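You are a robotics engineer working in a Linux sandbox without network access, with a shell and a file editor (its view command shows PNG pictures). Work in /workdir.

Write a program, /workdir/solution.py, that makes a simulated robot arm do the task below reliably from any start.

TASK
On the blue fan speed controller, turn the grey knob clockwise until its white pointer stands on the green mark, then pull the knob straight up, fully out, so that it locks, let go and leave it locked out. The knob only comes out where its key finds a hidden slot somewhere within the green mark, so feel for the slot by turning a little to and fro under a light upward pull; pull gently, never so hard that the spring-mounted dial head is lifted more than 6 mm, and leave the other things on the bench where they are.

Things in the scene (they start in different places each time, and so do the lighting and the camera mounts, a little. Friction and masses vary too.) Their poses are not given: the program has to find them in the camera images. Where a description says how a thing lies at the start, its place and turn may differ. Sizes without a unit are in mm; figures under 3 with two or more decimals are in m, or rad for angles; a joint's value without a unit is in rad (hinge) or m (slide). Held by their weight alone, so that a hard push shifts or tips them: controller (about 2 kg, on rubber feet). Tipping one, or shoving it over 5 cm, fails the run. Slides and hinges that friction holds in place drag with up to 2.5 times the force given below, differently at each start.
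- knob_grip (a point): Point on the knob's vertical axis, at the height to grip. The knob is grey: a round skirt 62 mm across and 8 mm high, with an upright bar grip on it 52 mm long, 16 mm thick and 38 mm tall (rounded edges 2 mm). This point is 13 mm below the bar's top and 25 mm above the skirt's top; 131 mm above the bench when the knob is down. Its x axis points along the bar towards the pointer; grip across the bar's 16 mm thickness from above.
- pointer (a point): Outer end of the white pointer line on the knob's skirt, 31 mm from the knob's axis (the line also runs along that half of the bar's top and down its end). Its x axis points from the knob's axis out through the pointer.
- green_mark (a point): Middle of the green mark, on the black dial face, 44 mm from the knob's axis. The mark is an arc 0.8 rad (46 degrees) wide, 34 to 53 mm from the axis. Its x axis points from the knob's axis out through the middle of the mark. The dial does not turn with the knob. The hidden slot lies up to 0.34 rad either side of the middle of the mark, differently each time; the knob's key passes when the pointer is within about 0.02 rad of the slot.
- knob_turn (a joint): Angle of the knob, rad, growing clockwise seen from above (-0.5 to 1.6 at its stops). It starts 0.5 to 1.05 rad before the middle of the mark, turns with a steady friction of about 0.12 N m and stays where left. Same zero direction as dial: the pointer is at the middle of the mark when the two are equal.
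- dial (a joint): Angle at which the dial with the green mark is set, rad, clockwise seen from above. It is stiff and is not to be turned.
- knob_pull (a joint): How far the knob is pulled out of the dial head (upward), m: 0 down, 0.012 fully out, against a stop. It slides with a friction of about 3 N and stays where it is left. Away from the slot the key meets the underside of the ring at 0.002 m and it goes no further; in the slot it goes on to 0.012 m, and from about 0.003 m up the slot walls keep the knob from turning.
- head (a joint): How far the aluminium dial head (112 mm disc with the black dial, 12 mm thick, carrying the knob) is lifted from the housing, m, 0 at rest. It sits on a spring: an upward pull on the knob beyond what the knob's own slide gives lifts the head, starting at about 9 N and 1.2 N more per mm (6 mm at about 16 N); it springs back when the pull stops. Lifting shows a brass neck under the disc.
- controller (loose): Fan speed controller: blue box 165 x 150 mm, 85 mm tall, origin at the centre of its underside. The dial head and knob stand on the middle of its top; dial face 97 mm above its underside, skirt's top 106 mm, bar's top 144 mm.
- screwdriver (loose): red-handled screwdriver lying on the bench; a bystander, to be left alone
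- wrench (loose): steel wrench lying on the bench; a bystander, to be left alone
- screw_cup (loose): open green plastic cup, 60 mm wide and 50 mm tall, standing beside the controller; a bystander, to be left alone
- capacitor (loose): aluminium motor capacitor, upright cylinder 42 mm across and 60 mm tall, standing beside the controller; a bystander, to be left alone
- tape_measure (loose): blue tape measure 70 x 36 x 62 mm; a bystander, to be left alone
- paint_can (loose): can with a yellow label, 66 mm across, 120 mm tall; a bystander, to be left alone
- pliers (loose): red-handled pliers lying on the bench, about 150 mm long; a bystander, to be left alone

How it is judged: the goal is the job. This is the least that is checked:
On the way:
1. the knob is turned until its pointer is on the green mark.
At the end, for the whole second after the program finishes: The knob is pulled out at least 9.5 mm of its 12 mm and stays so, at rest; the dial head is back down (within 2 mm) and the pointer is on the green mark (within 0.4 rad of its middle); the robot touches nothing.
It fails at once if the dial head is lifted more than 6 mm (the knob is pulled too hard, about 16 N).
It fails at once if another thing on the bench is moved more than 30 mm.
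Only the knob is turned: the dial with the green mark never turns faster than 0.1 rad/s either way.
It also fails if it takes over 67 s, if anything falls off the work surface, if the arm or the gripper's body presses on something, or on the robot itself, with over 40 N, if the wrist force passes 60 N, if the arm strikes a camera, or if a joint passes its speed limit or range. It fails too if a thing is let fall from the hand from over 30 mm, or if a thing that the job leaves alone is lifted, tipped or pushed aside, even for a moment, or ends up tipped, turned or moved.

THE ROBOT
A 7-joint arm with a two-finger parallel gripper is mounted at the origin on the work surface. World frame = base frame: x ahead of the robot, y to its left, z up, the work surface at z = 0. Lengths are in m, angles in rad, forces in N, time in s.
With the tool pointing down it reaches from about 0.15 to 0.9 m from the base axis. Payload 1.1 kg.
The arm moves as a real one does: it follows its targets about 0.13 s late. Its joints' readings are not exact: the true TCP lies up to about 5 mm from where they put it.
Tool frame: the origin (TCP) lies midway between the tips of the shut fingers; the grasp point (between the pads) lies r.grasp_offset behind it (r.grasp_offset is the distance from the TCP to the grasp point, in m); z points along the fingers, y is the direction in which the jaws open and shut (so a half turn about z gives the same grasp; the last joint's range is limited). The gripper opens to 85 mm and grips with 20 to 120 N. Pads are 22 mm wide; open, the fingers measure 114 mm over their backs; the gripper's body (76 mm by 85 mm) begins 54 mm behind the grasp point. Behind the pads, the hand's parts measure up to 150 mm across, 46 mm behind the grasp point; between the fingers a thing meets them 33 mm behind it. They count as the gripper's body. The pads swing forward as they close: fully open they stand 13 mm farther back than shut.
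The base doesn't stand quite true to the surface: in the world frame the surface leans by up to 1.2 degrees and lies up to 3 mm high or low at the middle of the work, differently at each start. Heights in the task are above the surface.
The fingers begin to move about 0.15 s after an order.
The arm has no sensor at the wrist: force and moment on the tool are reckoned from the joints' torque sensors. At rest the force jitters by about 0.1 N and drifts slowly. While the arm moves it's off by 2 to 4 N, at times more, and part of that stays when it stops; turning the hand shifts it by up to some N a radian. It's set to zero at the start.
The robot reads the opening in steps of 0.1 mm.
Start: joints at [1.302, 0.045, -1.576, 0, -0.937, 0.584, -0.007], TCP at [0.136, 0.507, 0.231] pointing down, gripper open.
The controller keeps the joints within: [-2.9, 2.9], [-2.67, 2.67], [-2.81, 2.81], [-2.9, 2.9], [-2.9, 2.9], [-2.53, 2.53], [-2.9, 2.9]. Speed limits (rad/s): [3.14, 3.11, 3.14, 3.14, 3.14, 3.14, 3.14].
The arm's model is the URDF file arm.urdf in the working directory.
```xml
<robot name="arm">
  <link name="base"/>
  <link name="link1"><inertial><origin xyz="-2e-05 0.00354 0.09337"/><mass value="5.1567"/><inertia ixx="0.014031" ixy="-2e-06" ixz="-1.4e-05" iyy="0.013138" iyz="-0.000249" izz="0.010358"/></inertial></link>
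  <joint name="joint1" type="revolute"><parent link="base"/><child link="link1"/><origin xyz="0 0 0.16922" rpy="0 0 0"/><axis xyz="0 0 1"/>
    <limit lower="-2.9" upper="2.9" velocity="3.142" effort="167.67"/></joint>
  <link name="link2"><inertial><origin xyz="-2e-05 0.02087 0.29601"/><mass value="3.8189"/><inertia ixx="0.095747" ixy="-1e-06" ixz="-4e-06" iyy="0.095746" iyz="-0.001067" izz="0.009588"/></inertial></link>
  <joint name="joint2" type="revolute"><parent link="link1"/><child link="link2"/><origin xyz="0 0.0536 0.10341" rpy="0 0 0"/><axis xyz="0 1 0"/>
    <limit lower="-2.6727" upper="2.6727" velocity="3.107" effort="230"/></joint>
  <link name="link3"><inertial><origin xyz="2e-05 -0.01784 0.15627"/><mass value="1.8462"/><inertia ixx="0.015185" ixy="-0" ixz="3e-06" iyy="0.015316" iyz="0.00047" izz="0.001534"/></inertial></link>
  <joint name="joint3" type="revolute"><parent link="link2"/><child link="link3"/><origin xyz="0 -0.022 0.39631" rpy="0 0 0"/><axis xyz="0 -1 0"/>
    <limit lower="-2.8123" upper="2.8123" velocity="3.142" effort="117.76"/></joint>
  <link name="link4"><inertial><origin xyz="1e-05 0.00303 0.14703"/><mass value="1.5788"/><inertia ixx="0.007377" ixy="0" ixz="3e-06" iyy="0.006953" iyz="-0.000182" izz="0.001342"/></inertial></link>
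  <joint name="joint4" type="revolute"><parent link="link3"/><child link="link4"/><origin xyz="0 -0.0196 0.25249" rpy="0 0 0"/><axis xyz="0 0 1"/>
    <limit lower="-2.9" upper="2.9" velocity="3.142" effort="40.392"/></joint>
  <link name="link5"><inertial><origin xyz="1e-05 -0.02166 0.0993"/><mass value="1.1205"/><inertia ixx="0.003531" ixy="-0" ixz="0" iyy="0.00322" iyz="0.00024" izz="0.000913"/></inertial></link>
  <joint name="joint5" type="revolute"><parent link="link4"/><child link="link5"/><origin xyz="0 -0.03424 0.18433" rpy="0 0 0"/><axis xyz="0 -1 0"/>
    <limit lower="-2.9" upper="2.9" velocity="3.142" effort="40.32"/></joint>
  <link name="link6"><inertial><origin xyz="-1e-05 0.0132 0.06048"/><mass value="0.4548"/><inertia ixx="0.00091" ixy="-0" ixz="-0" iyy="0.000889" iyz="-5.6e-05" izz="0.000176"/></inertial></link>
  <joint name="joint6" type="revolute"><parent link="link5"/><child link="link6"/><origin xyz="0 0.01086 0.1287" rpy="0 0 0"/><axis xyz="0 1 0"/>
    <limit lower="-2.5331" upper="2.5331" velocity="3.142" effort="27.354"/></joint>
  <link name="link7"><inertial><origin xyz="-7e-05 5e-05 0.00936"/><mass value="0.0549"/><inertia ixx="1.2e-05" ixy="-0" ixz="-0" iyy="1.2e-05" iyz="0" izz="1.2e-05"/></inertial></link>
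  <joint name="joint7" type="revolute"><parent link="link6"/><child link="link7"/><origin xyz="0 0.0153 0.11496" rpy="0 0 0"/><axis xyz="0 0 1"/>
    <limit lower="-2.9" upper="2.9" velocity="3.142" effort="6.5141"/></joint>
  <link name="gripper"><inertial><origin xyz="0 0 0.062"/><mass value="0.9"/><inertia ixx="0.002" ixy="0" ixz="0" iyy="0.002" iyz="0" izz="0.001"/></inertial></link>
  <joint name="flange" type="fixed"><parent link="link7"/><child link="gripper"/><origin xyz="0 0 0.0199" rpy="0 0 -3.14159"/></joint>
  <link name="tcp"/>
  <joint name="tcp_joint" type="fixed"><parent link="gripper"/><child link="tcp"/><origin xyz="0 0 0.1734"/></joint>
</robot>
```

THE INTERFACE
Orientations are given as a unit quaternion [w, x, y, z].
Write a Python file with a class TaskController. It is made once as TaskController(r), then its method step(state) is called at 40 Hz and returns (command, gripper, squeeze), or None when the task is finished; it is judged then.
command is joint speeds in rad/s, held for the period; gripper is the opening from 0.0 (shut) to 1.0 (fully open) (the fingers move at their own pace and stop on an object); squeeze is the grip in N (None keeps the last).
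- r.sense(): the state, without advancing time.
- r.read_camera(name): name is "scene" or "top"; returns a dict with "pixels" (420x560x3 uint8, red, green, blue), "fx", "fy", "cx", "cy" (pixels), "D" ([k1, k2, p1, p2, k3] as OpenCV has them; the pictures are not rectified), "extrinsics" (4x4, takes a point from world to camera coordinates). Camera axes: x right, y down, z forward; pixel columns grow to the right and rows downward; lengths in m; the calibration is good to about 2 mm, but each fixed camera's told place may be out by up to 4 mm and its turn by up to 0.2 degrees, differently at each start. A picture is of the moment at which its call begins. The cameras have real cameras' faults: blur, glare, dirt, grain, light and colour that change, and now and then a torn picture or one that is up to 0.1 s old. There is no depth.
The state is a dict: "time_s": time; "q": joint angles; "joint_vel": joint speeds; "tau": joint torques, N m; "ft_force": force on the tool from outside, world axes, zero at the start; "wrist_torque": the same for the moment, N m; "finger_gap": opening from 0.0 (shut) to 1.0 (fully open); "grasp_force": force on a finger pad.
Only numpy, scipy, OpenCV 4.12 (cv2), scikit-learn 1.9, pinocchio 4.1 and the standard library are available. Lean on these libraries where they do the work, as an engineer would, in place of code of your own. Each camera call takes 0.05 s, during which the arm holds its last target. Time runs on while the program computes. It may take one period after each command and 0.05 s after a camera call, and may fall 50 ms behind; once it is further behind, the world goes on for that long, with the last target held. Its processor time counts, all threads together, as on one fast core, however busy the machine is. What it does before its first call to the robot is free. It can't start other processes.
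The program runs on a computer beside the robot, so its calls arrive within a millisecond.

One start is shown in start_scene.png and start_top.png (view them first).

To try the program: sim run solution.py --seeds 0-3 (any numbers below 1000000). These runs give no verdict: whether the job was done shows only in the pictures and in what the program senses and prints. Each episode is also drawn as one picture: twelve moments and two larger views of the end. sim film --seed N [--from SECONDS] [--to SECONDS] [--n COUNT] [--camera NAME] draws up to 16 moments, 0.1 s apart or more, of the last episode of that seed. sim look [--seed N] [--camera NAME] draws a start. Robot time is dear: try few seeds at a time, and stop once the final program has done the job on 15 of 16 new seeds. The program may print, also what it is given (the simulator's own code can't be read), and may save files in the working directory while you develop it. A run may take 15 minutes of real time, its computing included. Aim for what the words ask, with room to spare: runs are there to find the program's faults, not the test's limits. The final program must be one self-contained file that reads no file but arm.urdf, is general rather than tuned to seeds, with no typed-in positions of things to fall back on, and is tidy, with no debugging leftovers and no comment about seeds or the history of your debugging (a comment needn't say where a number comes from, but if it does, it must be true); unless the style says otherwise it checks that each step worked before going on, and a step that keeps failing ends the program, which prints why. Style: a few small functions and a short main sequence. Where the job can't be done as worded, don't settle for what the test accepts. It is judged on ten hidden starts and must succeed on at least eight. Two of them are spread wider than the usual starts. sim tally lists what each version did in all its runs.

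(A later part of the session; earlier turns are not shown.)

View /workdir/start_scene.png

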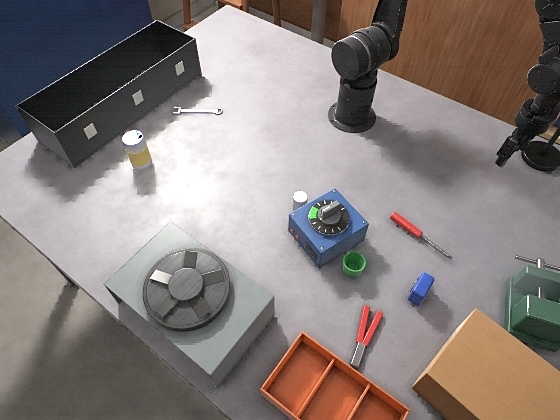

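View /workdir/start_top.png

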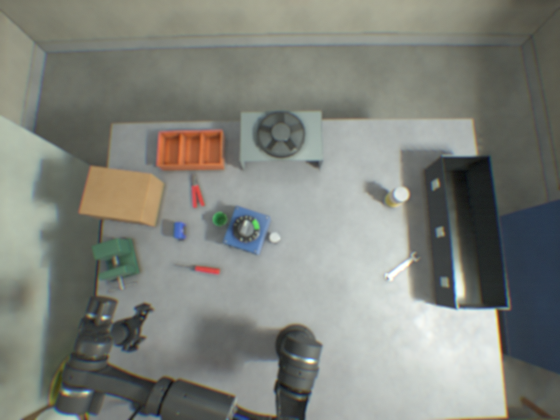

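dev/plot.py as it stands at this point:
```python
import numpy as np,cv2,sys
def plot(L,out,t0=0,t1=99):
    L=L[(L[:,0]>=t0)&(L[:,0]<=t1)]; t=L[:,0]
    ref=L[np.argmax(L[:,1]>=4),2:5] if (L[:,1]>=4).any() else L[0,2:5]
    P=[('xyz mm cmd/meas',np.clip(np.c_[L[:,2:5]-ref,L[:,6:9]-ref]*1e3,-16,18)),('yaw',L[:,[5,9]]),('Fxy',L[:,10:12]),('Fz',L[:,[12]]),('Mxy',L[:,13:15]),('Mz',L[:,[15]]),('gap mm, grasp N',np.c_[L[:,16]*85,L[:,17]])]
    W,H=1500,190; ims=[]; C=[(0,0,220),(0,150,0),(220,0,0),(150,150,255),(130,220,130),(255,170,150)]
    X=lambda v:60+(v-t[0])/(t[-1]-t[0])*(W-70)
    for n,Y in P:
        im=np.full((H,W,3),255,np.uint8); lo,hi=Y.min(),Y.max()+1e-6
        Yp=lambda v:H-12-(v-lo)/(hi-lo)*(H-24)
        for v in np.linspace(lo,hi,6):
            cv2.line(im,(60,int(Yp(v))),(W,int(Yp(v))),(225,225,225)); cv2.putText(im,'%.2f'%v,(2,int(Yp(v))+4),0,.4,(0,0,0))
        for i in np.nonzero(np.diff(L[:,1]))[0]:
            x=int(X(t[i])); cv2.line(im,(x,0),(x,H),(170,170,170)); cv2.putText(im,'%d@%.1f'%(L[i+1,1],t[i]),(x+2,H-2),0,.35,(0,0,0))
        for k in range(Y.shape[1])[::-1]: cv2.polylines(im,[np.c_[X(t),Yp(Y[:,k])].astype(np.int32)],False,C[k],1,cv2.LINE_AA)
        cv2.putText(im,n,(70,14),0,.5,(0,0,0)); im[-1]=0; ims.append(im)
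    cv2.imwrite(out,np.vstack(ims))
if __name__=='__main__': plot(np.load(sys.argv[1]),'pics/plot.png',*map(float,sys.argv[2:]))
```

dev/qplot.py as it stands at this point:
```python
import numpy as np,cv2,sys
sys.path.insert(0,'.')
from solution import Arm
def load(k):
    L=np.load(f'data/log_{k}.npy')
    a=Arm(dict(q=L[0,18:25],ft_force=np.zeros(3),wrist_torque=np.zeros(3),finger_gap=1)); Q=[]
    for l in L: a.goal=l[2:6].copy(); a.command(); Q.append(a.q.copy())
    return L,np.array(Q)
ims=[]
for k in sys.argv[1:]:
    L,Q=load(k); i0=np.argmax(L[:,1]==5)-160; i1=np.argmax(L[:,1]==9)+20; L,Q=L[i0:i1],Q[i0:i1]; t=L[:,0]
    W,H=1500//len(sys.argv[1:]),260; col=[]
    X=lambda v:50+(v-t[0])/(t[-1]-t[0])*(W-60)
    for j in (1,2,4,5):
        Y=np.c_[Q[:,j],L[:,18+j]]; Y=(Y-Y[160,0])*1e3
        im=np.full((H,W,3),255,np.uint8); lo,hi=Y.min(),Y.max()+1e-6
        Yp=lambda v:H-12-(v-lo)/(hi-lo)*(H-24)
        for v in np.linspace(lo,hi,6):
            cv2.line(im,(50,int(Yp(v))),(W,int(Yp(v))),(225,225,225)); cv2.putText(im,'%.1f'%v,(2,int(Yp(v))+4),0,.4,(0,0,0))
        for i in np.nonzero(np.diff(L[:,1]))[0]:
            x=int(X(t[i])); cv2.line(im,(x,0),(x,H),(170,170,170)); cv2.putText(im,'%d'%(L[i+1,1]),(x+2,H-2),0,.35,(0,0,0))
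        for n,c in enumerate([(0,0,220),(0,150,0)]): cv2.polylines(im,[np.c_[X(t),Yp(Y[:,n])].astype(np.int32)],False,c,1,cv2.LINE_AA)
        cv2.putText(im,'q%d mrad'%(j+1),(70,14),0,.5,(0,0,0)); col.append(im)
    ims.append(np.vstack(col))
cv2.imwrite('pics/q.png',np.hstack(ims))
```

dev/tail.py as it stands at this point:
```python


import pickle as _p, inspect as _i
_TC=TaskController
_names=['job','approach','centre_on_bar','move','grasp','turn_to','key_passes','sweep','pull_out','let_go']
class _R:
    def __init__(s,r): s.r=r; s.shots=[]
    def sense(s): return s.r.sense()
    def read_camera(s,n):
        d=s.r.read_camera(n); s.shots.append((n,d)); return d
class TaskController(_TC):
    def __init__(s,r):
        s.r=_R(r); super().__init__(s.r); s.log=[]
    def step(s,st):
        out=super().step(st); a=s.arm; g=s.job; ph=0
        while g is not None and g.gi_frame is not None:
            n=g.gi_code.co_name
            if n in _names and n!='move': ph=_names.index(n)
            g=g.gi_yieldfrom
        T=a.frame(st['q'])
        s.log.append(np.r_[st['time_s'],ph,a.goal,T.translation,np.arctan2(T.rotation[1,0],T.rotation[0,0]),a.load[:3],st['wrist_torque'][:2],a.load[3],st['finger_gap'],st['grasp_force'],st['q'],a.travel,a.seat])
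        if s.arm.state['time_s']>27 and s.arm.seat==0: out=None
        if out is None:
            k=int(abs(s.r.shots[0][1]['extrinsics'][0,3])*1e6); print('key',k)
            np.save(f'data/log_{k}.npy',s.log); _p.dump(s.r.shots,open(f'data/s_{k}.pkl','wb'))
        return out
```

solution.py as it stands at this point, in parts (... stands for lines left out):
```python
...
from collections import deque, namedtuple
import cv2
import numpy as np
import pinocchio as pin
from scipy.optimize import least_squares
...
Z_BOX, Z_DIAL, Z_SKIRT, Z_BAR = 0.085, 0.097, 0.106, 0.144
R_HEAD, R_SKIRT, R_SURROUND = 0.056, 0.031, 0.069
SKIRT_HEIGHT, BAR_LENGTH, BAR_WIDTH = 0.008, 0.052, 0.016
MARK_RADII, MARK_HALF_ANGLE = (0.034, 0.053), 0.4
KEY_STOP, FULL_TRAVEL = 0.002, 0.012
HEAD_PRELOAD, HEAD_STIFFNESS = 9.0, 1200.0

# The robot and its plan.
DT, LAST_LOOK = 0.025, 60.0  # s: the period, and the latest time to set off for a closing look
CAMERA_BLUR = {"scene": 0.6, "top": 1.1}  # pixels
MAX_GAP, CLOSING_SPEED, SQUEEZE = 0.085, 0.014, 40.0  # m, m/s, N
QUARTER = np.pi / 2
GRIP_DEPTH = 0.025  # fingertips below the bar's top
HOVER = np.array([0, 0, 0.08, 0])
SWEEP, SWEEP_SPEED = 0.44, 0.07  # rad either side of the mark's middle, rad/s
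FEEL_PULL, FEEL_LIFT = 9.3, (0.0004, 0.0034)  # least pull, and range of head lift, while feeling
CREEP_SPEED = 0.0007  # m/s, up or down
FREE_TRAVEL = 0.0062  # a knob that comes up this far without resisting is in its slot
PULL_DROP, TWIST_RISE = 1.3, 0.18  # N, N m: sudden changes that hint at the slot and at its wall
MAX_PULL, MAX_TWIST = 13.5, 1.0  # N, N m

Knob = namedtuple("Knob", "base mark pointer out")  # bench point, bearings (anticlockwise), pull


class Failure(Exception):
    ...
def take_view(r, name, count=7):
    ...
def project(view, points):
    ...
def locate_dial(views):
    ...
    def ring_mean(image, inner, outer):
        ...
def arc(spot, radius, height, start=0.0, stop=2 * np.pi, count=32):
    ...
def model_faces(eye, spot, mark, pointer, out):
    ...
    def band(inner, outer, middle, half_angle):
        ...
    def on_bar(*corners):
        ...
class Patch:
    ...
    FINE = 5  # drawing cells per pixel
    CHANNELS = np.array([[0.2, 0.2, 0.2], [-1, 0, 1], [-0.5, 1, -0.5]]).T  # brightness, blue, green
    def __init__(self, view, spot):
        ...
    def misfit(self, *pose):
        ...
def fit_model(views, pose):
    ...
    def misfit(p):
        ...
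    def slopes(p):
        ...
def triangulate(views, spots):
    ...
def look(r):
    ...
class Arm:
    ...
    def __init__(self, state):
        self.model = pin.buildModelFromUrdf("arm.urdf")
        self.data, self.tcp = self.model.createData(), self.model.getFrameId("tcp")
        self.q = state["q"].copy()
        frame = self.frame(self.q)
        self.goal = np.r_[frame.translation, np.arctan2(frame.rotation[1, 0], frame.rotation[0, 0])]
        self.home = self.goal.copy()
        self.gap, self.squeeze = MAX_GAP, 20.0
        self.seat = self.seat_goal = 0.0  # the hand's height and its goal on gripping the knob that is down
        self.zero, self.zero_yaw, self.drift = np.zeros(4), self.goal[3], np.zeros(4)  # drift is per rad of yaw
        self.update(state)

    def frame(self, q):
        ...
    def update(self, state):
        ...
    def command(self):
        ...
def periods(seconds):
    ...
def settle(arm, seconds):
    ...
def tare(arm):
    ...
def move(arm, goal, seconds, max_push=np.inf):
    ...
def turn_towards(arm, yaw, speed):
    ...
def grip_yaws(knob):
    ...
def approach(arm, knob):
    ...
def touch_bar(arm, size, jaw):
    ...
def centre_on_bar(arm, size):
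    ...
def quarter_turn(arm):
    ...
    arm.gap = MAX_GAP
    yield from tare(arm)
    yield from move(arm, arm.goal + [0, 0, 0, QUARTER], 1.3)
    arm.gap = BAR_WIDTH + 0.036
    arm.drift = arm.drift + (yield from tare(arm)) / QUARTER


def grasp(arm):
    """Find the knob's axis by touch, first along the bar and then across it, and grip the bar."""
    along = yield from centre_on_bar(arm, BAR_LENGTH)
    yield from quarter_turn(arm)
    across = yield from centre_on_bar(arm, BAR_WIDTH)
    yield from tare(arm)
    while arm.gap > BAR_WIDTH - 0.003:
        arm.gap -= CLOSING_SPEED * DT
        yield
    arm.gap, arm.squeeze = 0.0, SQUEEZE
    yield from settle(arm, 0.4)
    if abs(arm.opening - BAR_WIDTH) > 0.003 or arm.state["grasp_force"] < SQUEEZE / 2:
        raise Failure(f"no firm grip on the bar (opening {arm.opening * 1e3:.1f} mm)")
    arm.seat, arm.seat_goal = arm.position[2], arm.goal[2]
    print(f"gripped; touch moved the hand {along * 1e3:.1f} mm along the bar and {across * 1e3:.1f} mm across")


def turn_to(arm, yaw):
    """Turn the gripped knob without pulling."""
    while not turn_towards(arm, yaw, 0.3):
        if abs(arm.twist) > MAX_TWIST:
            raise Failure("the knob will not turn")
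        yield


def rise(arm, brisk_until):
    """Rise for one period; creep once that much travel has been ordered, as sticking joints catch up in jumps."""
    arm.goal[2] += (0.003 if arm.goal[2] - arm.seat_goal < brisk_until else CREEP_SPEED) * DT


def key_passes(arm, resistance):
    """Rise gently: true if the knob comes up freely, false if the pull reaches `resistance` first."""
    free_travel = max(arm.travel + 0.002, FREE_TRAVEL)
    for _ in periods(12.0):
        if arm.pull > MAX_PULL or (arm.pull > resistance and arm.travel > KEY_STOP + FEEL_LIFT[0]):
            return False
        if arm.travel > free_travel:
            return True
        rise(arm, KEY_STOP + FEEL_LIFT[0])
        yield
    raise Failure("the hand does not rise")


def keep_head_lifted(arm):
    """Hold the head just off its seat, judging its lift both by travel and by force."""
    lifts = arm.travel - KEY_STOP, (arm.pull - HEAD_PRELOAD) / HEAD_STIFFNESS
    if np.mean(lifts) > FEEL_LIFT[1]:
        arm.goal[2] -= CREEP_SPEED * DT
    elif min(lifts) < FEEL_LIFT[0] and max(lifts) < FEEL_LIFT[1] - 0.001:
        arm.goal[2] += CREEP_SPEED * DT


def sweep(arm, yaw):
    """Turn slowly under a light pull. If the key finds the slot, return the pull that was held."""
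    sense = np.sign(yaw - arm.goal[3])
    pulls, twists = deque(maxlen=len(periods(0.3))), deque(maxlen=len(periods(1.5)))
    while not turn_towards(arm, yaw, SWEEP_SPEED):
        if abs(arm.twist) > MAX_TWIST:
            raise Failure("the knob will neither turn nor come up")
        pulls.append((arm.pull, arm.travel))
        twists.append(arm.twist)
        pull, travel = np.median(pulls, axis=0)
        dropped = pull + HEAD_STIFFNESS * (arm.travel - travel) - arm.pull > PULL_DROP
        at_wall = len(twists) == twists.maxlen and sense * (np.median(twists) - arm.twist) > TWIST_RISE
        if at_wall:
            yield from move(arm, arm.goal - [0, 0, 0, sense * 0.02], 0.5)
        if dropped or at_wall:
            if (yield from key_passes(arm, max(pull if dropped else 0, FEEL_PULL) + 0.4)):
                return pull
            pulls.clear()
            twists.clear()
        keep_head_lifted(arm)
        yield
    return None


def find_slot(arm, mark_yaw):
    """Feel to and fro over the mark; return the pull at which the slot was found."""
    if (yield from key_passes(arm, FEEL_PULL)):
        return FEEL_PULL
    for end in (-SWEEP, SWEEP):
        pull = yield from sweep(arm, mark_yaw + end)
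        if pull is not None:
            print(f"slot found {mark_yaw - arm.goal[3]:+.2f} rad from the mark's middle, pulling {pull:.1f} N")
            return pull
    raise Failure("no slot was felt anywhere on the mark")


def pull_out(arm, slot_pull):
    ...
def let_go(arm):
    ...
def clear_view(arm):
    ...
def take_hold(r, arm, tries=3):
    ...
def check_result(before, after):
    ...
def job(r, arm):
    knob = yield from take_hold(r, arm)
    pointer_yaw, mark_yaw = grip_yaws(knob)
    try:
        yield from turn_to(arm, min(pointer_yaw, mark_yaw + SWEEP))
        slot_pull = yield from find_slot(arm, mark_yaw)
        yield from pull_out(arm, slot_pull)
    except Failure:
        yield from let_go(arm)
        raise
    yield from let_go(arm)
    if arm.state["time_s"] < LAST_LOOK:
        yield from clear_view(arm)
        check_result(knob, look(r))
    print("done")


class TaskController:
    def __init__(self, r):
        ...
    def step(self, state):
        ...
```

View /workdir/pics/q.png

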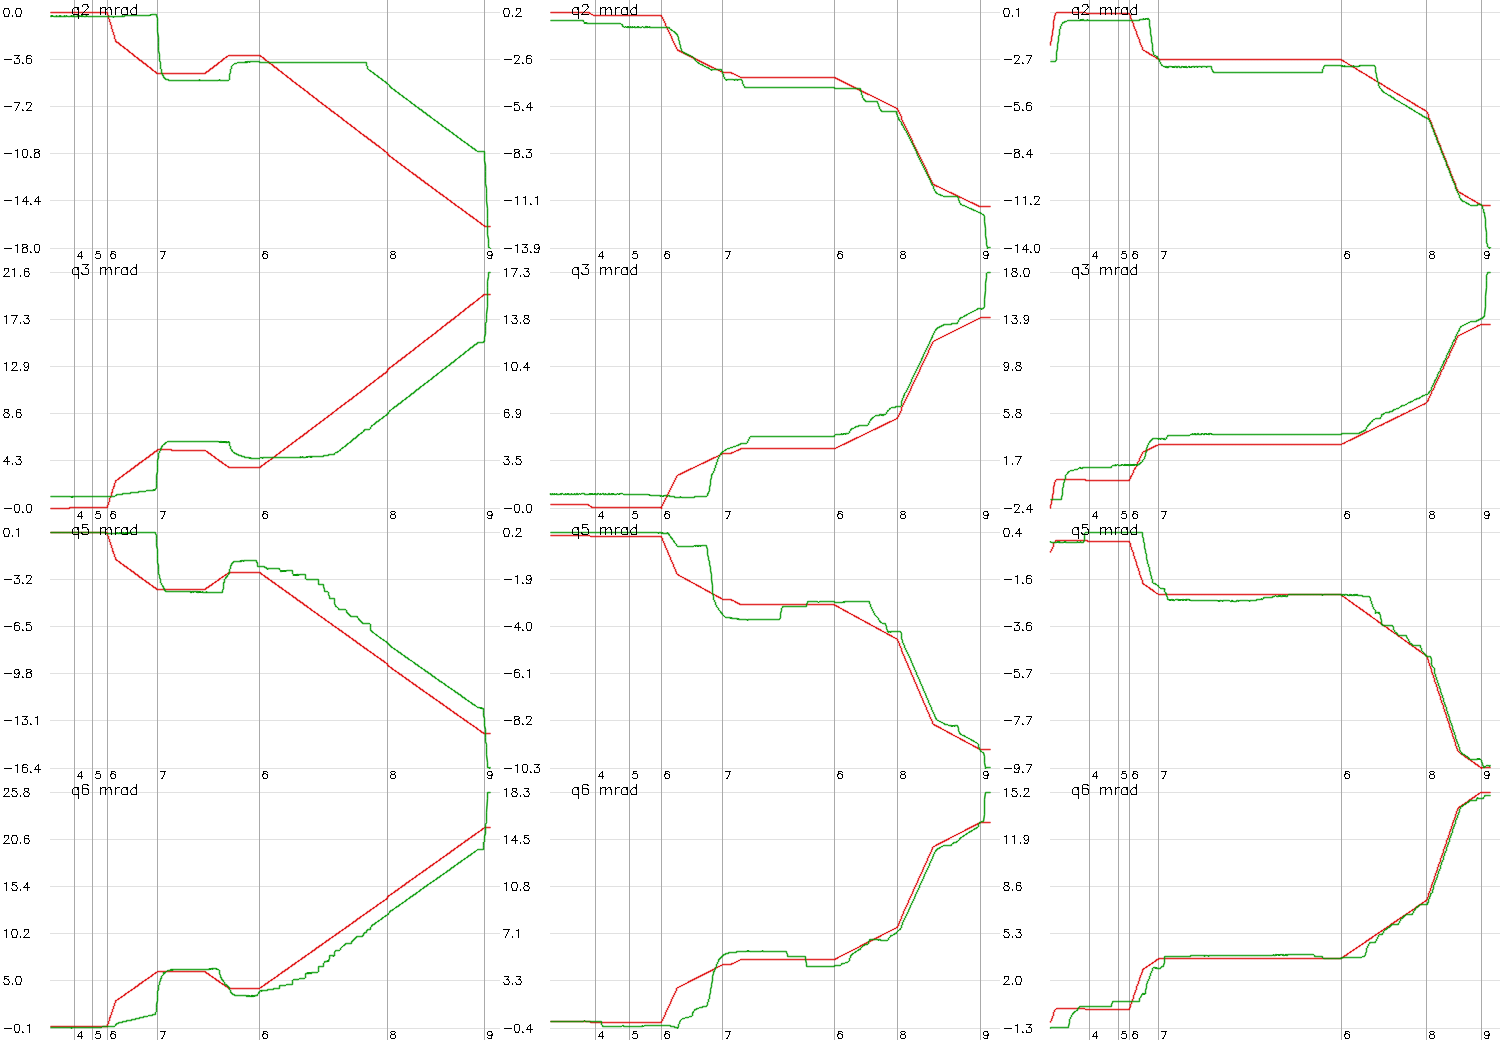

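```bash
cd /workdir; python - <<'E'
s=open('solution.py').read()
def rep(a,b):
    global s
    assert s.count(a)==1,a
    s=s.replace(a,b)
def between(a,b,new):
    global s
    i=s.index(a); j=s.index(b,i); s=s[:i]+new+s[j:]
between('def grasp','def sweep','''def grasp(arm):
    """Find the knob's axis by touch, first along the bar and then across it, and grip the bar."""
    along = yield from centre_on_bar(arm, BAR_LENGTH)
    yield from quarter_turn(arm)
    across = yield from centre_on_bar(arm, BAR_WIDTH)
    yield from tare(arm)
    while arm.gap > BAR_WIDTH - 0.004:
        arm.gap -= CLOSING_SPEED * DT
        if arm.gap > BAR_WIDTH - 0.001:
            arm.goal[2] += RISE_SPEED * DT  # takes up the joints' friction in the direction of the pull
        yield
    arm.gap, arm.squeeze = 0.0, SQUEEZE
    yield from settle(arm, 0.3)
    if abs(arm.opening - BAR_WIDTH) > 0.003 or arm.state["grasp_force"] < SQUEEZE / 2:
        raise Failure(f"no firm grip on the bar (opening {arm.opening * 1e3:.1f} mm)")
    arm.seat, arm.seat_goal = arm.position[2], arm.goal[2]
    arm.update(arm.state)
    print(f"gripped; touch moved the hand {along * 1e3:.1f} mm along the bar and {across * 1e3:.1f} mm across")


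def rise(arm, stop):
    """Rise for one period towards a stop of the knob, and creep on a little way past it.

    Under a side load the joints lag, and they catch up in a jump when it eases. So the goal is
    never put further past the stop than the head may be lifted; the side load is eased instead.
    """
    past = arm.goal[2] - arm.seat_goal - stop
    if past < MAX_PAST_STOP:
        arm.goal[2] += (RISE_SPEED if past < 0 else CREEP_SPEED) * DT
    elif np.linalg.norm(arm.load[:2]) > 3.0:
        arm.goal[:2] += 0.0002 * arm.load[:2] * DT


def head_lifts(arm):
    """The head's lift with the key under the ring, as told by travel and as told by force."""
    return arm.travel - KEY_STOP, (arm.pull - HEAD_PRELOAD) / HEAD_STIFFNESS


def pull_too_light(arm):
    lifts = head_lifts(arm)
    return min(lifts) < FEEL_LIFT[0] and max(lifts) < FEEL_LIFT[1]


def take_up_pull(arm):
    """Pull the key against the ring until the head just leaves its seat."""
    for _ in periods(10.0):
        if not pull_too_light(arm):
            return
        rise(arm, KEY_STOP)
        yield
    raise Failure("the knob does not take up a pull")


def keep_pull(arm):
    if np.mean(head_lifts(arm)) > MAX_PAST_STOP:
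        arm.goal[2] -= CREEP_SPEED * DT
    elif pull_too_light(arm):
        rise(arm, KEY_STOP)


def turn_to(arm, yaw):
    """Turn the knob briskly, short of where the slot can be."""
    while not turn_towards(arm, yaw, 0.25):
        if abs(arm.twist) > MAX_TWIST:
            raise Failure("the knob will not turn")
        yield
    yield from settle(arm, 0.2)


def key_passes(arm, resistance):
    """Creep up: true if the knob comes freely, false if the pull reaches `resistance` first."""
    free_travel = max(arm.travel + 0.002, FREE_TRAVEL)
    for _ in periods(10.0):
        if arm.pull > resistance:
            return False
        if arm.travel > free_travel:
            return True
        arm.goal[2] += CREEP_SPEED * DT
        yield
    raise Failure("the hand does not rise")


''')
rep("keep_head_lifted(arm)","keep_pull(arm)")
rep("""    if (yield from key_passes(arm, FEEL_PULL)):
        return FEEL_PULL
""","")
rep("max(pull if dropped else 0, FEEL_PULL) + 0.4)","max(pull if dropped else 0, HEAD_PRELOAD + 0.3) + 0.4)")
between("FEEL_PULL, FEEL_LIFT","FREE_TRAVEL","""RISE_SPEED, CREEP_SPEED = 0.003, 0.0009  # m/s
FEEL_LIFT, MAX_PAST_STOP = (0.0003, 0.0024), 0.0038  # head lift aimed at while feeling, and the most ever ordered
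""")
rep("FREE_TRAVEL = 0.0062","FREE_TRAVEL = 0.0055")
rep("        yield from turn_to(arm, min","        yield from take_up_pull(arm)\n        yield from turn_to(arm, min")
rep("GRIP_DEPTH = 0.025","GRIP_DEPTH = 0.026")
open('solution.py','w').write(s)
E
sed -i "s/'key_passes','sweep','pull_out','let_go'\]/'key_passes','sweep','pull_out','let_go','take_up_pull']/" dev/tail.py
awk 'length>120' solution.py; cat solution.py dev/tail.py > dev/logged.py; sim run dev/logged.py --seeds 4,8,101,1 | tee data/out.txt; K=($(grep ' key' data/out.txt | awk '{print $2}')); python dev/plot.py data/log_229196.npy 16 47; python dev/ba.py ${K[@]}; python dev/qplot.py ${K[@]}
```

View /workdir/pics/plot.png

View /workdir/pics/q.png

```text
seed 4: ran (44.0 s, 0.82 s of it while the program computed)
  peaks (forces smoothed over 0.04 s; joint_speed as a share of its limit): {'wrist_N': 11.09, 'joint_speed': 0.67}
  printed:
    gripped; touch moved the hand 5.1 mm along the bar and 0.1 mm across
    slot found +0.22 rad from the mark's middle, pulling 11.8 N
    pulled up 13.3 mm, to 12.3 N
    cameras: knob about 11 mm out, pointer +0.21 rad from the mark's middle, controller moved 1.8 mm, mark turned +0.03 rad
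    done
    key 229196
seed 8: ran (39.05 s, 1.0 s of it while the program computed)
  peaks (forces smoothed over 0.04 s; joint_speed as a share of its limit): {'wrist_N': 10.98, 'joint_speed': 0.67}
  printed:
    gripped; touch moved the hand -0.4 mm along the bar and -0.7 mm across
    slot found -0.05 rad from the mark's middle, pulling 9.9 N
    pulled up 12.9 mm, to 10.6 N
    cameras: knob about 13 mm out, pointer -0.02 rad from the mark's middle, controller moved 0.8 mm, mark turned +0.00 rad
    done
    key 259438
seed 101: ran (45.8 s, 0.95 s of it while the program computed)
  peaks (forces smoothed over 0.04 s; joint_speed as a share of its limit): {'wrist_N': 10.69, 'joint_speed': 0.67}
  printed:
    gripped; touch moved the hand -2.6 mm along the bar and -4.4 mm across
    slot found +0.20 rad from the mark's middle, pulling 11.5 N
    pulled up 13.3 mm, to 11.8 N
    cameras: knob about 11 mm out, pointer +0.24 rad from the mark's middle, controller moved 1.0 mm, mark turned +0.01 rad
    done
    key 268745
seed 1: ran (47.55 s, 1.12 s of it while the program computed)
  peaks (forces smoothed over 0.04 s; joint_speed as a share of its limit): {'wrist_N': 11.92, 'joint_speed': 0.67}
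  printed:
    gripped; touch moved the hand 0.4 mm along the bar and -7.9 mm across
    slot found +0.24 rad from the mark's middle, pulling 10.9 N
    pulled up 13.6 mm, to 11.4 N
    cameras: knob about 12 mm out, pointer +0.23 rad from the mark's middle, controller moved 1.2 mm, mark turned +0.01 rad
    done
    key 237536
seed 1 drawn, picture: /workdir/pics/film_51_1.png
seed 4 drawn, picture: /workdir/pics/film_51_4.png
seed 8 drawn, picture: /workdir/pics/film_51_8.png
seed 101 drawn, picture: /workdir/pics/film_51_101.png
4 run
229196 box turned +0.024 cw, moved 2.2 mm | sweep twist 0.21 pull med 11.1 max 13.0 travel med 3.8 max 3.8 | end travel 13.3 | probes 1
259438 box turned +0.007 cw, moved 0.9 mm | sweep twist 0.09 pull med 10.0 max 10.7 travel med 3.8 max 3.8 | end travel 12.9 | probes 1
268745 box turned +0.003 cw, moved 0.6 mm | sweep twist 0.15 pull med 11.8 max 12.9 travel med 3.2 max 3.2 | end travel 13.3 | probes 1
237536 box turned +0.008 cw, moved 1.3 mm | sweep twist 0.31 pull med 10.7 max 12.0 travel med 3.5 max 3.5 | end travel 13.3 | probes 1
```

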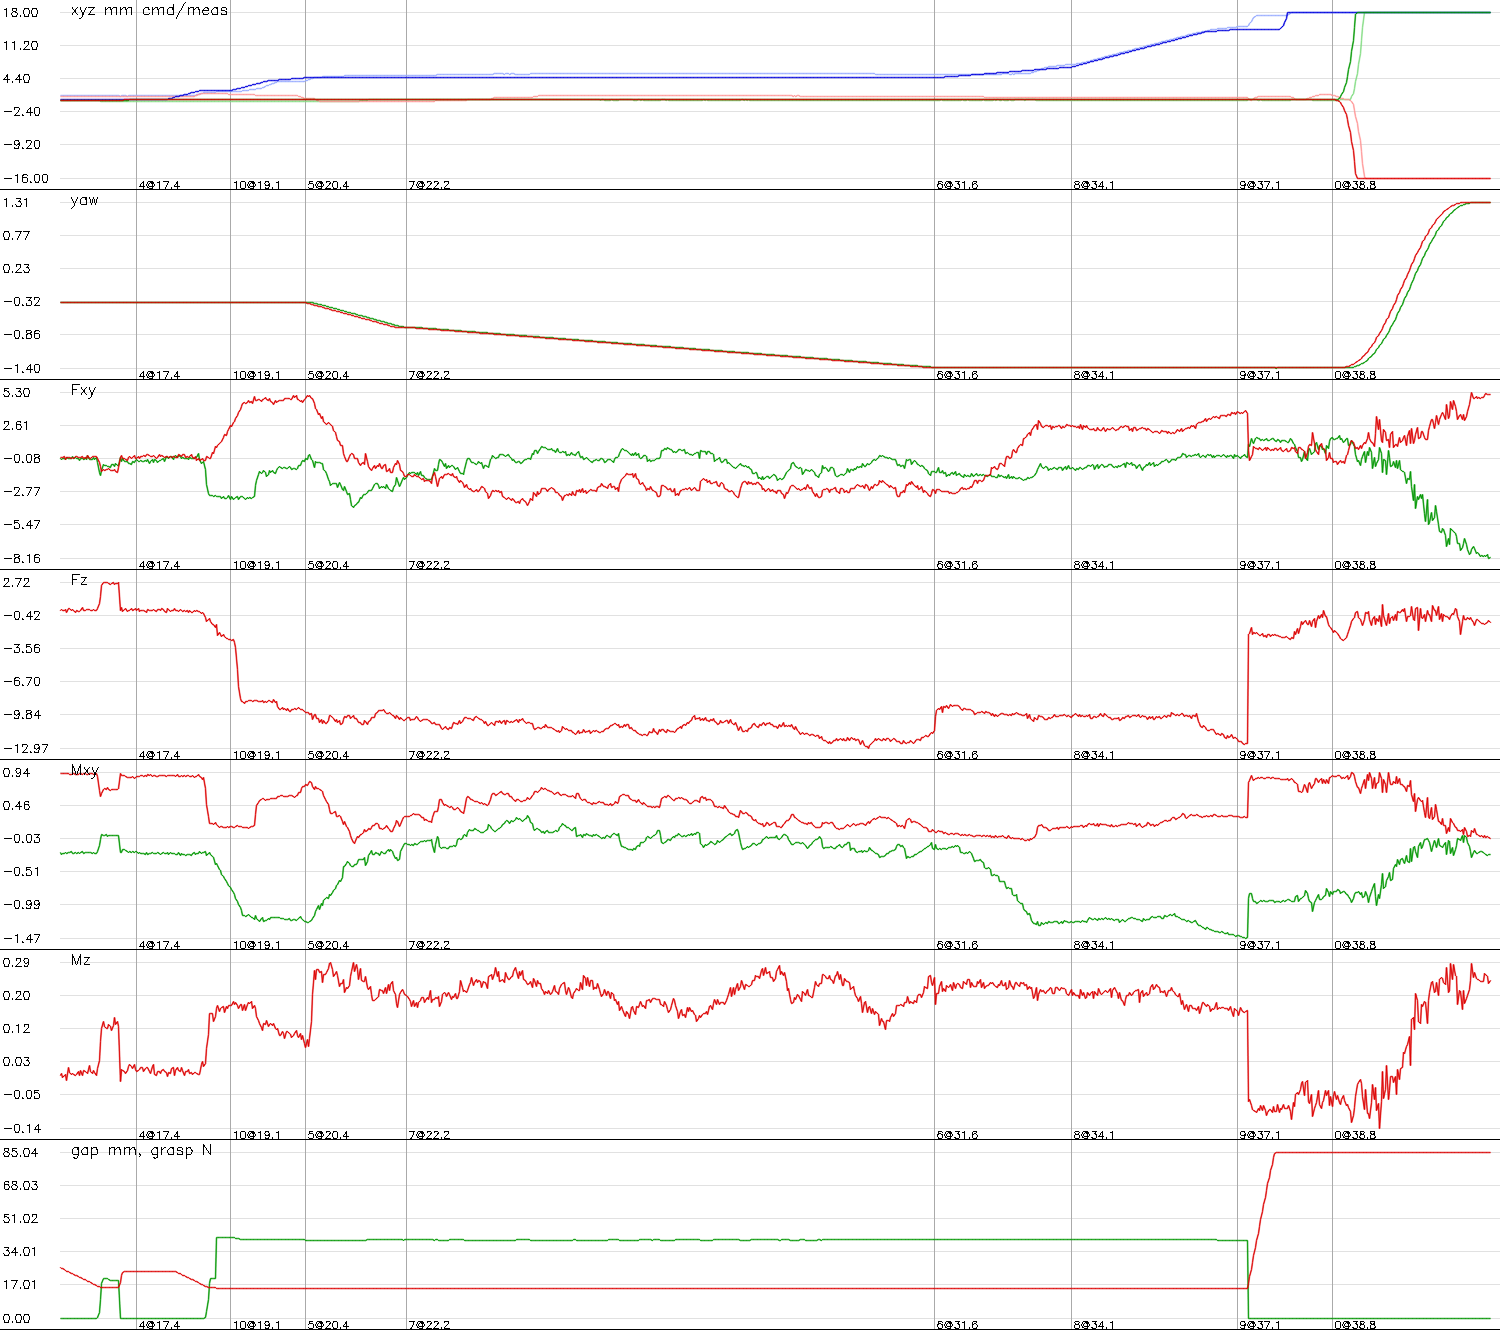

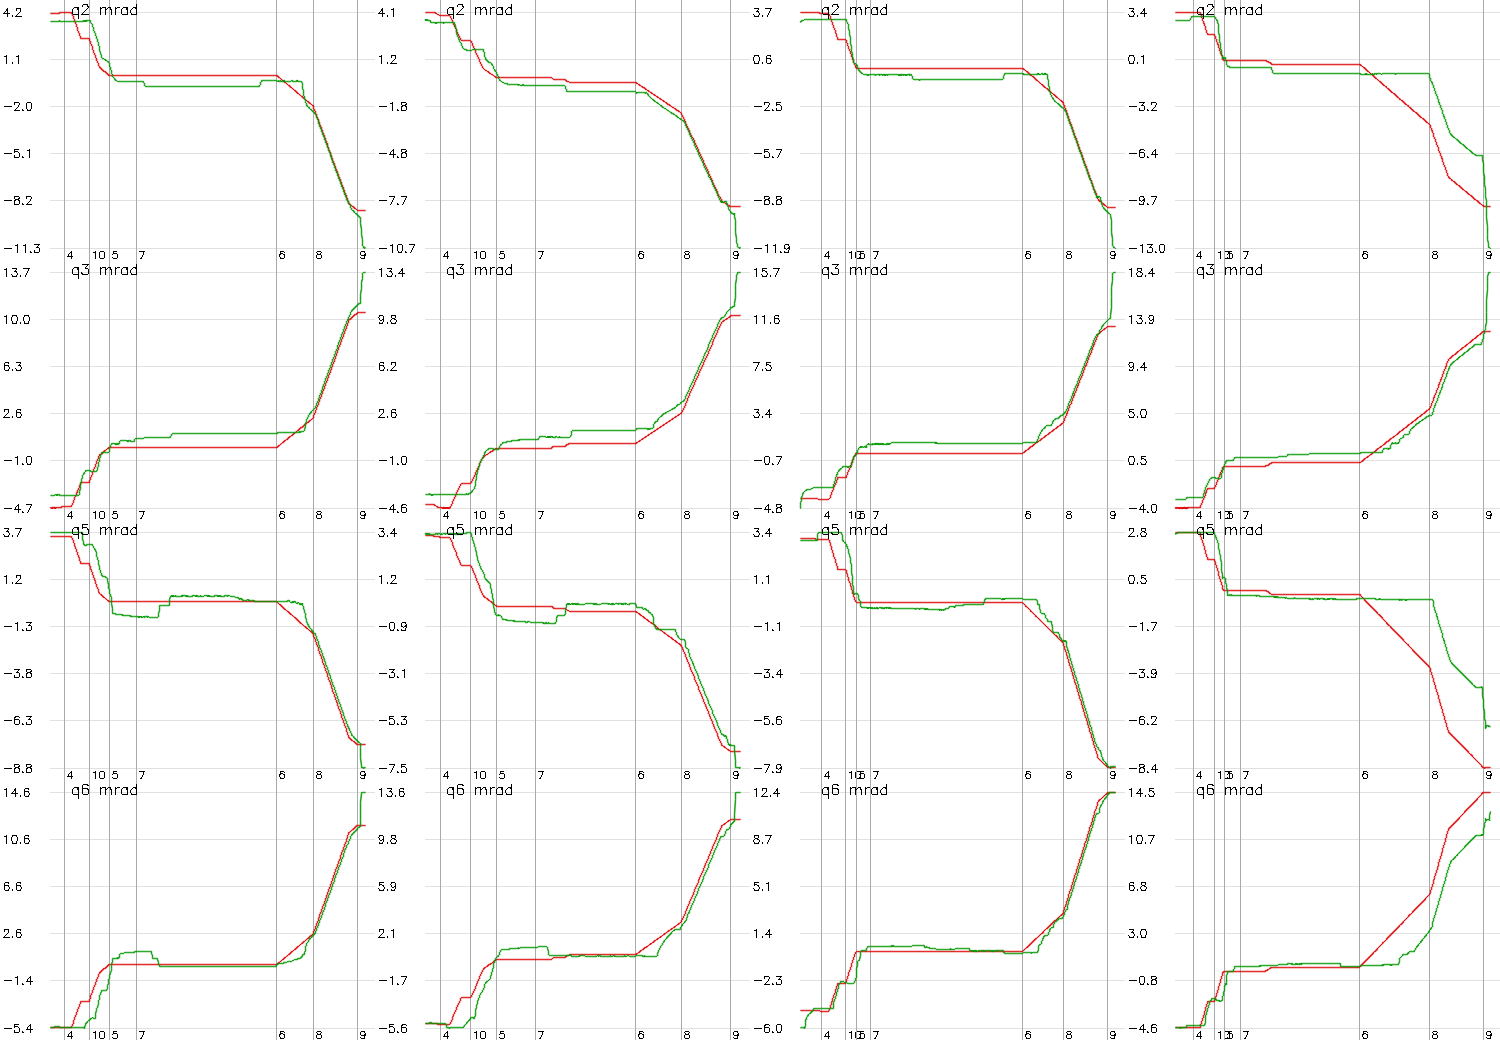

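```bash
cd /workdir; python - <<'E'
s=open('solution.py').read()
def rep(a,b):
    global s
    assert s.count(a)==1,a
    s=s.replace(a,b)
rep("    while arm.gap > BAR_WIDTH - 0.004:","    goal_offset = arm.goal[2] - arm.position[2]\n    while arm.gap > BAR_WIDTH - 0.004:")
rep("arm.position[2], arm.goal[2]\n","arm.position[2], arm.position[2] + goal_offset\n")
rep("# the hand's height and its goal on gripping the knob that is down","# the hand's height with the knob down, and the goal that gives it")
rep("def keep_pull(arm):\n",'def keep_pull(arm):\n    """Correct the hand\'s height for one period, if the pull has strayed."""\n')
open('solution.py','w').write(s)
E
sed -n 1,42p solution.py; sim run solution.py --seeds 200-207 | grep -v drawn
```

```text
"""Turn the fan controller's knob onto the green mark, feel for its slot and pull it out.

The cameras give the knob's place and bearings, and the fingers refine the place by touch. The
hand then lifts the dial head a little off its seat and turns slowly through the mark: the pull
drops when the key meets the slot. Steps that take time are generators that yield once a period.
"""
from collections import deque, namedtuple

import cv2
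import numpy as np
import pinocchio as pin
from scipy.optimize import least_squares

cv2.setNumThreads(1)

# The controller: heights above the bench and sizes in m, angles in rad, forces in N.
Z_BOX, Z_DIAL, Z_SKIRT, Z_BAR = 0.085, 0.097, 0.106, 0.144
R_HEAD, R_SKIRT, R_SURROUND = 0.056, 0.031, 0.069
SKIRT_HEIGHT, BAR_LENGTH, BAR_WIDTH = 0.008, 0.052, 0.016
MARK_RADII, MARK_HALF_ANGLE = (0.034, 0.053), 0.4
KEY_STOP, FULL_TRAVEL = 0.002, 0.012
HEAD_PRELOAD, HEAD_STIFFNESS = 9.0, 1200.0

# The robot and its plan.
DT, LAST_LOOK = 0.025, 60.0  # s: the period, and the latest time to set off for a closing look
CAMERA_BLUR = {"scene": 0.6, "top": 1.1}  # pixels
MAX_GAP, CLOSING_SPEED, SQUEEZE = 0.085, 0.014, 40.0  # m, m/s, N
QUARTER = np.pi / 2
GRIP_DEPTH = 0.026  # fingertips below the bar's top
HOVER = np.array([0, 0, 0.08, 0])
SWEEP, SWEEP_SPEED = 0.44, 0.07  # rad either side of the mark's middle, rad/s
RISE_SPEED, CREEP_SPEED = 0.003, 0.0009  # m/s
FEEL_LIFT, MAX_PAST_STOP = (0.0003, 0.0024), 0.0038  # head lift aimed at while feeling, and the most ever ordered
FREE_TRAVEL = 0.0055  # a knob that comes up this far without resisting is in its slot
PULL_DROP, TWIST_RISE = 1.3, 0.18  # N, N m: sudden changes that hint at the slot and at its wall
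MAX_PULL, MAX_TWIST = 13.5, 1.0  # N, N m

Knob = namedtuple("Knob", "base mark pointer out")  # bench point, bearings (anticlockwise), pull


class Failure(Exception):
    """A step did not work; the message says why."""
seed 200: ran (42.18 s, 0.91 s of it while the program computed)
  peaks (forces smoothed over 0.04 s; joint_speed as a share of its limit): {'wrist_N': 10.93, 'joint_speed': 0.67}
  printed:
    gripped; touch moved the hand 2.5 mm along the bar and 1.1 mm across
    slot found -0.01 rad from the mark's middle, pulling 9.9 N
    pulled up 11.9 mm, to 10.5 N
    cameras: knob about 13 mm out, pointer +0.01 rad from the mark's middle, controller moved 2.0 mm, mark turned +0.00 rad
    done
seed 201: ran (36.63 s, 0.88 s of it while the program computed)
  peaks (forces smoothed over 0.04 s; joint_speed as a share of its limit): {'wrist_N': 11.02, 'joint_speed': 0.67}
  printed:
    gripped; touch moved the hand 0.5 mm along the bar and -4.6 mm across
    slot found -0.25 rad from the mark's middle, pulling 9.9 N
    pulled up 12.9 mm, to 10.6 N
    cameras: knob about 13 mm out, pointer -0.23 rad from the mark's middle, controller moved 2.0 mm, mark turned +0.01 rad
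    done
seed 202: ran (43.02 s, 0.97 s of it while the program computed)
  peaks (forces smoothed over 0.04 s; joint_speed as a share of its limit): {'wrist_N': 10.62, 'joint_speed': 0.67}
  printed:
    gripped; touch moved the hand -2.3 mm along the bar and -3.8 mm across
    slot found +0.07 rad from the mark's middle, pulling 10.1 N
    pulled up 12.7 mm, to 10.6 N
    cameras: knob about 13 mm out, pointer +0.08 rad from the mark's middle, controller moved 0.6 mm, mark turned +0.01 rad
    done
seed 203: ran (41.48 s, 1.21 s of it while the program computed)
  peaks (forces smoothed over 0.04 s; joint_speed as a share of its limit): {'wrist_N': 10.84, 'joint_speed': 0.67}
  printed:
    gripped; touch moved the hand 0.2 mm along the bar and -4.5 mm across
    slot found +0.06 rad from the mark's middle, pulling 10.1 N
    pulled up 12.3 mm, to 10.7 N
    cameras: knob about 12 mm out, pointer +0.07 rad from the mark's middle, controller moved 0.4 mm, mark turned -0.02 rad
    done
seed 204: ran (34.94 s, 0.87 s of it while the program computed)
  peaks (forces smoothed over 0.04 s; joint_speed as a share of its limit): {'wrist_N': 11.07, 'joint_speed': 0.67}
  printed:
    gripped; touch moved the hand 0.7 mm along the bar and -1.0 mm across
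    slot found -0.31 rad from the mark's middle, pulling 10.0 N
    pulled up 13.3 mm, to 10.2 N
    cameras: knob about 11 mm out, pointer -0.30 rad from the mark's middle, controller moved 1.1 mm, mark turned +0.01 rad
    done
seed 205: ran (42.46 s, 0.93 s of it while the program computed)
  peaks (forces smoothed over 0.04 s; joint_speed as a share of its limit): {'wrist_N': 11.41, 'joint_speed': 0.67}
  printed:
    gripped; touch moved the hand 1.8 mm along the bar and -4.8 mm across
    slot found -0.08 rad from the mark's middle, pulling 9.6 N
    pulled up 13.3 mm, to 9.7 N
    cameras: knob about 11 mm out, pointer -0.08 rad from the mark's middle, controller moved 0.4 mm, mark turned -0.01 rad
    done
seed 206: ran (46.33 s, 0.85 s of it while the program computed)
  peaks (forces smoothed over 0.04 s; joint_speed as a share of its limit): {'wrist_N': 11.08, 'joint_speed': 0.67}
  printed:
    gripped; touch moved the hand 1.3 mm along the bar and -5.2 mm across
    slot found +0.19 rad from the mark's middle, pulling 9.9 N
    pulled up 13.3 mm, to 10.5 N
    cameras: knob about 12 mm out, pointer +0.21 rad from the mark's middle, controller moved 0.9 mm, mark turned +0.01 rad
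    done
seed 207: ran (44.85 s, 0.75 s of it while the program computed)
  peaks (forces smoothed over 0.04 s; joint_speed as a share of its limit): {'wrist_N': 10.88, 'joint_speed': 0.67}
  printed:
    gripped; touch moved the hand 5.1 mm along the bar and -3.4 mm across
    slot found +0.22 rad from the mark's middle, pulling 10.0 N
    pulled up 12.1 mm, to 10.6 N
    cameras: knob about 12 mm out, pointer +0.18 rad from the mark's middle, controller moved 1.2 mm, mark turned +0.02 rad
    done
8 run
```

```bash
cd /workdir; sim run solution.py --seeds 208-215; sim tally solution.py
```

```text
seed 208: ran (47.09 s, 0.94 s of it while the program computed)
  peaks (forces smoothed over 0.04 s; joint_speed as a share of its limit): {'wrist_N': 10.84, 'joint_speed': 0.67}
  printed:
    gripped; touch moved the hand 1.9 mm along the bar and -2.6 mm across
    slot found +0.24 rad from the mark's middle, pulling 10.2 N
    pulled up 12.8 mm, to 10.8 N
    cameras: knob about 12 mm out, pointer +0.22 rad from the mark's middle, controller moved 0.6 mm, mark turned +0.01 rad
    done
seed 209: ran (49.3 s, 0.88 s of it while the program computed)
  peaks (forces smoothed over 0.04 s; joint_speed as a share of its limit): {'wrist_N': 12.88, 'joint_speed': 0.67}
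  printed:
    gripped; touch moved the hand 3.5 mm along the bar and 1.5 mm across
    slot found +0.19 rad from the mark's middle, pulling 12.5 N
    pulled up 13.3 mm, to 10.3 N
    cameras: knob about 12 mm out, pointer +0.14 rad from the mark's middle, controller moved 0.4 mm, mark turned +0.02 rad
    done
seed 210: ran (39.63 s, 0.73 s of it while the program computed)
  peaks (forces smoothed over 0.04 s; joint_speed as a share of its limit): {'wrist_N': 10.82, 'joint_speed': 0.67}
  printed:
    gripped; touch moved the hand 1.8 mm along the bar and 0.7 mm across
    slot found -0.08 rad from the mark's middle, pulling 9.7 N
    pulled up 12.9 mm, to 10.6 N
    cameras: knob about 12 mm out, pointer -0.15 rad from the mark's middle, controller moved 0.7 mm, mark turned +0.01 rad
    done
seed 211: ran (43.88 s, 0.93 s of it while the program computed)
  peaks (forces smoothed over 0.04 s; joint_speed as a share of its limit): {'wrist_N': 11.33, 'joint_speed': 0.67}
  printed:
    gripped; touch moved the hand 5.7 mm along the bar and -0.7 mm across
    slot found +0.29 rad from the mark's middle, pulling 10.2 N
    pulled up 12.5 mm, to 10.8 N
    cameras: knob about 11 mm out, pointer +0.28 rad from the mark's middle, controller moved 0.7 mm, mark turned +0.01 rad
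    done
seed 212: ran (46.15 s, 0.95 s of it while the program computed)
  peaks (forces smoothed over 0.04 s; joint_speed as a share of its limit): {'wrist_N': 11.62, 'joint_speed': 0.67}
  printed:
    gripped; touch moved the hand -0.4 mm along the bar and -2.5 mm across
    slot found +0.27 rad from the mark's middle, pulling 10.5 N
    pulled up 13.2 mm, to 11.1 N
    cameras: knob about 12 mm out, pointer +0.31 rad from the mark's middle, controller moved 0.5 mm, mark turned -0.01 rad
    done
seed 213: ran (46.14 s, 0.87 s of it while the program computed)
  peaks (forces smoothed over 0.04 s; joint_speed as a share of its limit): {'wrist_N': 10.95, 'joint_speed': 0.67}
  printed:
    gripped; touch moved the hand 3.2 mm along the bar and -3.4 mm across
    slot found +0.21 rad from the mark's middle, pulling 10.3 N
    pulled up 13.2 mm, to 10.8 N
    cameras: knob about 12 mm out, pointer +0.20 rad from the mark's middle, controller moved 0.4 mm, mark turned +0.01 rad
    done
seed 214: ran (45.28 s, 0.88 s of it while the program computed)
  peaks (forces smoothed over 0.04 s; joint_speed as a share of its limit): {'wrist_N': 11.23, 'joint_speed': 0.67}
  printed:
    gripped; touch moved the hand 0.4 mm along the bar and -2.4 mm across
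    slot found +0.31 rad from the mark's middle, pulling 9.8 N
    pulled up 13.0 mm, to 10.6 N
    cameras: knob about 14 mm out, pointer +0.29 rad from the mark's middle, controller moved 0.3 mm, mark turned +0.01 rad
    done
seed 215: ran (41.48 s, 0.88 s of it while the program computed)
  peaks (forces smoothed over 0.04 s; joint_speed as a share of its limit): {'wrist_N': 10.66, 'joint_speed': 0.67}
  printed:
    gripped; touch moved the hand -3.2 mm along the bar and -6.8 mm across
    slot found -0.05 rad from the mark's middle, pulling 10.5 N
    pulled up 11.6 mm, to 11.1 N
    cameras: knob about 11 mm out, pointer -0.06 rad from the mark's middle, controller moved 0.7 mm, mark turned -0.01 rad
    done
seed 208 drawn, picture: /workdir/pics/film_67_208.png
seed 209 drawn, picture: /workdir/pics/film_67_209.png
seed 210 drawn, picture: /workdir/pics/film_67_210.png
seed 211 drawn, picture: /workdir/pics/film_67_211.png
seed 212 drawn, picture: /workdir/pics/film_67_212.png
seed 213 drawn, picture: /workdir/pics/film_67_213.png
seed 214 drawn, picture: /workdir/pics/film_67_214.png
seed 215 drawn, picture: /workdir/pics/film_67_215.png
8 run
versions 1-4: 12 runs
version 5, dev/logged.py: 3 runs, on seeds 0-2; peak wrist force 23 N, highest fall 0 mm, largest shift of a thing to be left alone 26 mm
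version 6, dev/logged.py: 4 runs, on seeds 0-3; peak wrist force 11 N, highest fall 0 mm, largest shift of a thing to be left alone 0 mm
version 7, dev/nodrop.py: 2 runs, on seeds 2-3; peak wrist force 11 N, highest fall 0 mm, largest shift of a thing to be left alone 0 mm
version 8, dev/nodrop.py: 2 runs, on seeds 2-3; peak wrist force 11 N, highest fall 0 mm, largest shift of a thing to be left alone 0 mm
version 9, dev/back.py: 1 runs, on seeds 3; peak wrist force 13 N, highest fall 0 mm, largest shift of a thing to be left alone 0 mm
version 10, dev/back.py: 1 runs, on seeds 3; peak wrist force 11 N, highest fall 0 mm, largest shift of a thing to be left alone 0 mm
version 11, dev/logged.py: 6 runs, on seeds 4-9; peak wrist force 12 N, highest fall 0 mm, largest shift of a thing to be left alone 0 mm
version 12, solution.py: 8 runs, on seeds 100-107; peak wrist force 13 N, highest fall 0 mm, largest shift of a thing to be left alone 0 mm
version 13, dev/logged.py: 3 runs, on seeds 101-102,106; peak wrist force 13 N, highest fall 0 mm, largest shift of a thing to be left alone 0 mm
version 14, dev/logged.py: 5 runs, on seeds 4,8,101-102,106; peak wrist force 13 N, highest fall 0 mm, largest shift of a thing to be left alone 0 mm
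version 15, dev/logged.py: 4 runs, on seeds 1,4,8,101; peak wrist force 12 N, highest fall 0 mm, largest shift of a thing to be left alone 0 mm
version 16, solution.py as it stands: 16 runs, on seeds 200-215; peak wrist force 13 N, highest fall 0 mm, largest shift of a thing to be left alone 0 mm
```

View /workdir/pics/film_67_209.png

```bash
cd /workdir; wc -l solution.py; grep -n -i -E "seed|debug|pickle|open\(|np.save" solution.py; for n in $(grep -oE "^def [a-z_]+" solution.py | cut -c5-) $(grep -oE "\b[A-Z][A-Z_]{2,}\b" solution.py | sort -u); do c=$(grep -cw $n solution.py); [ $c -lt 2 ] && echo once $n; done; true
```

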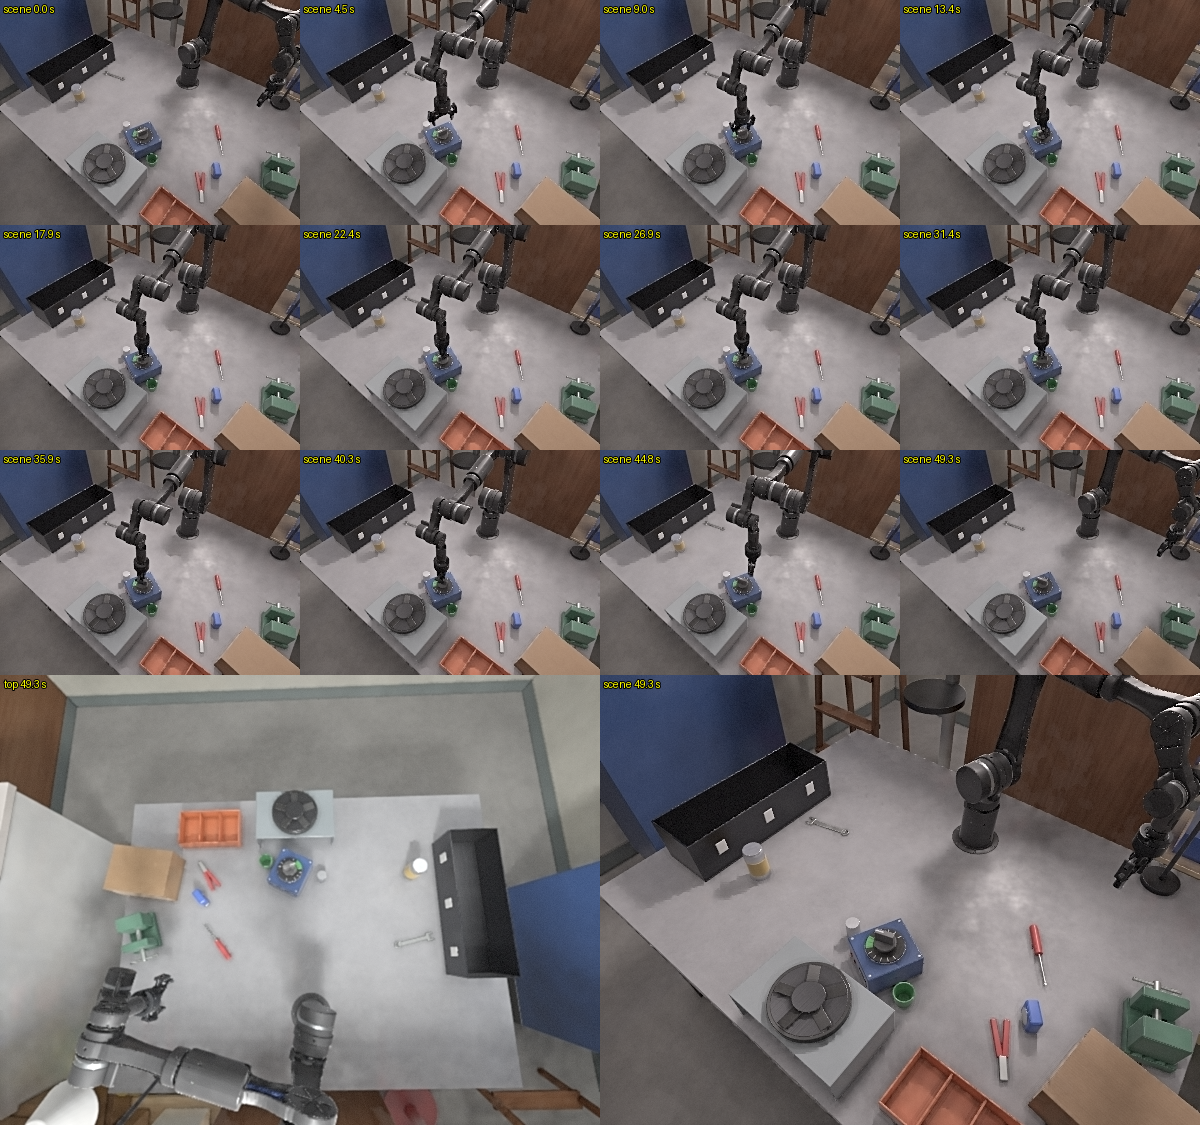

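```text
529 solution.py
once INTER_AREA
once INTER_LINEAR
once LOCAL_WORLD_ALIGNED
```

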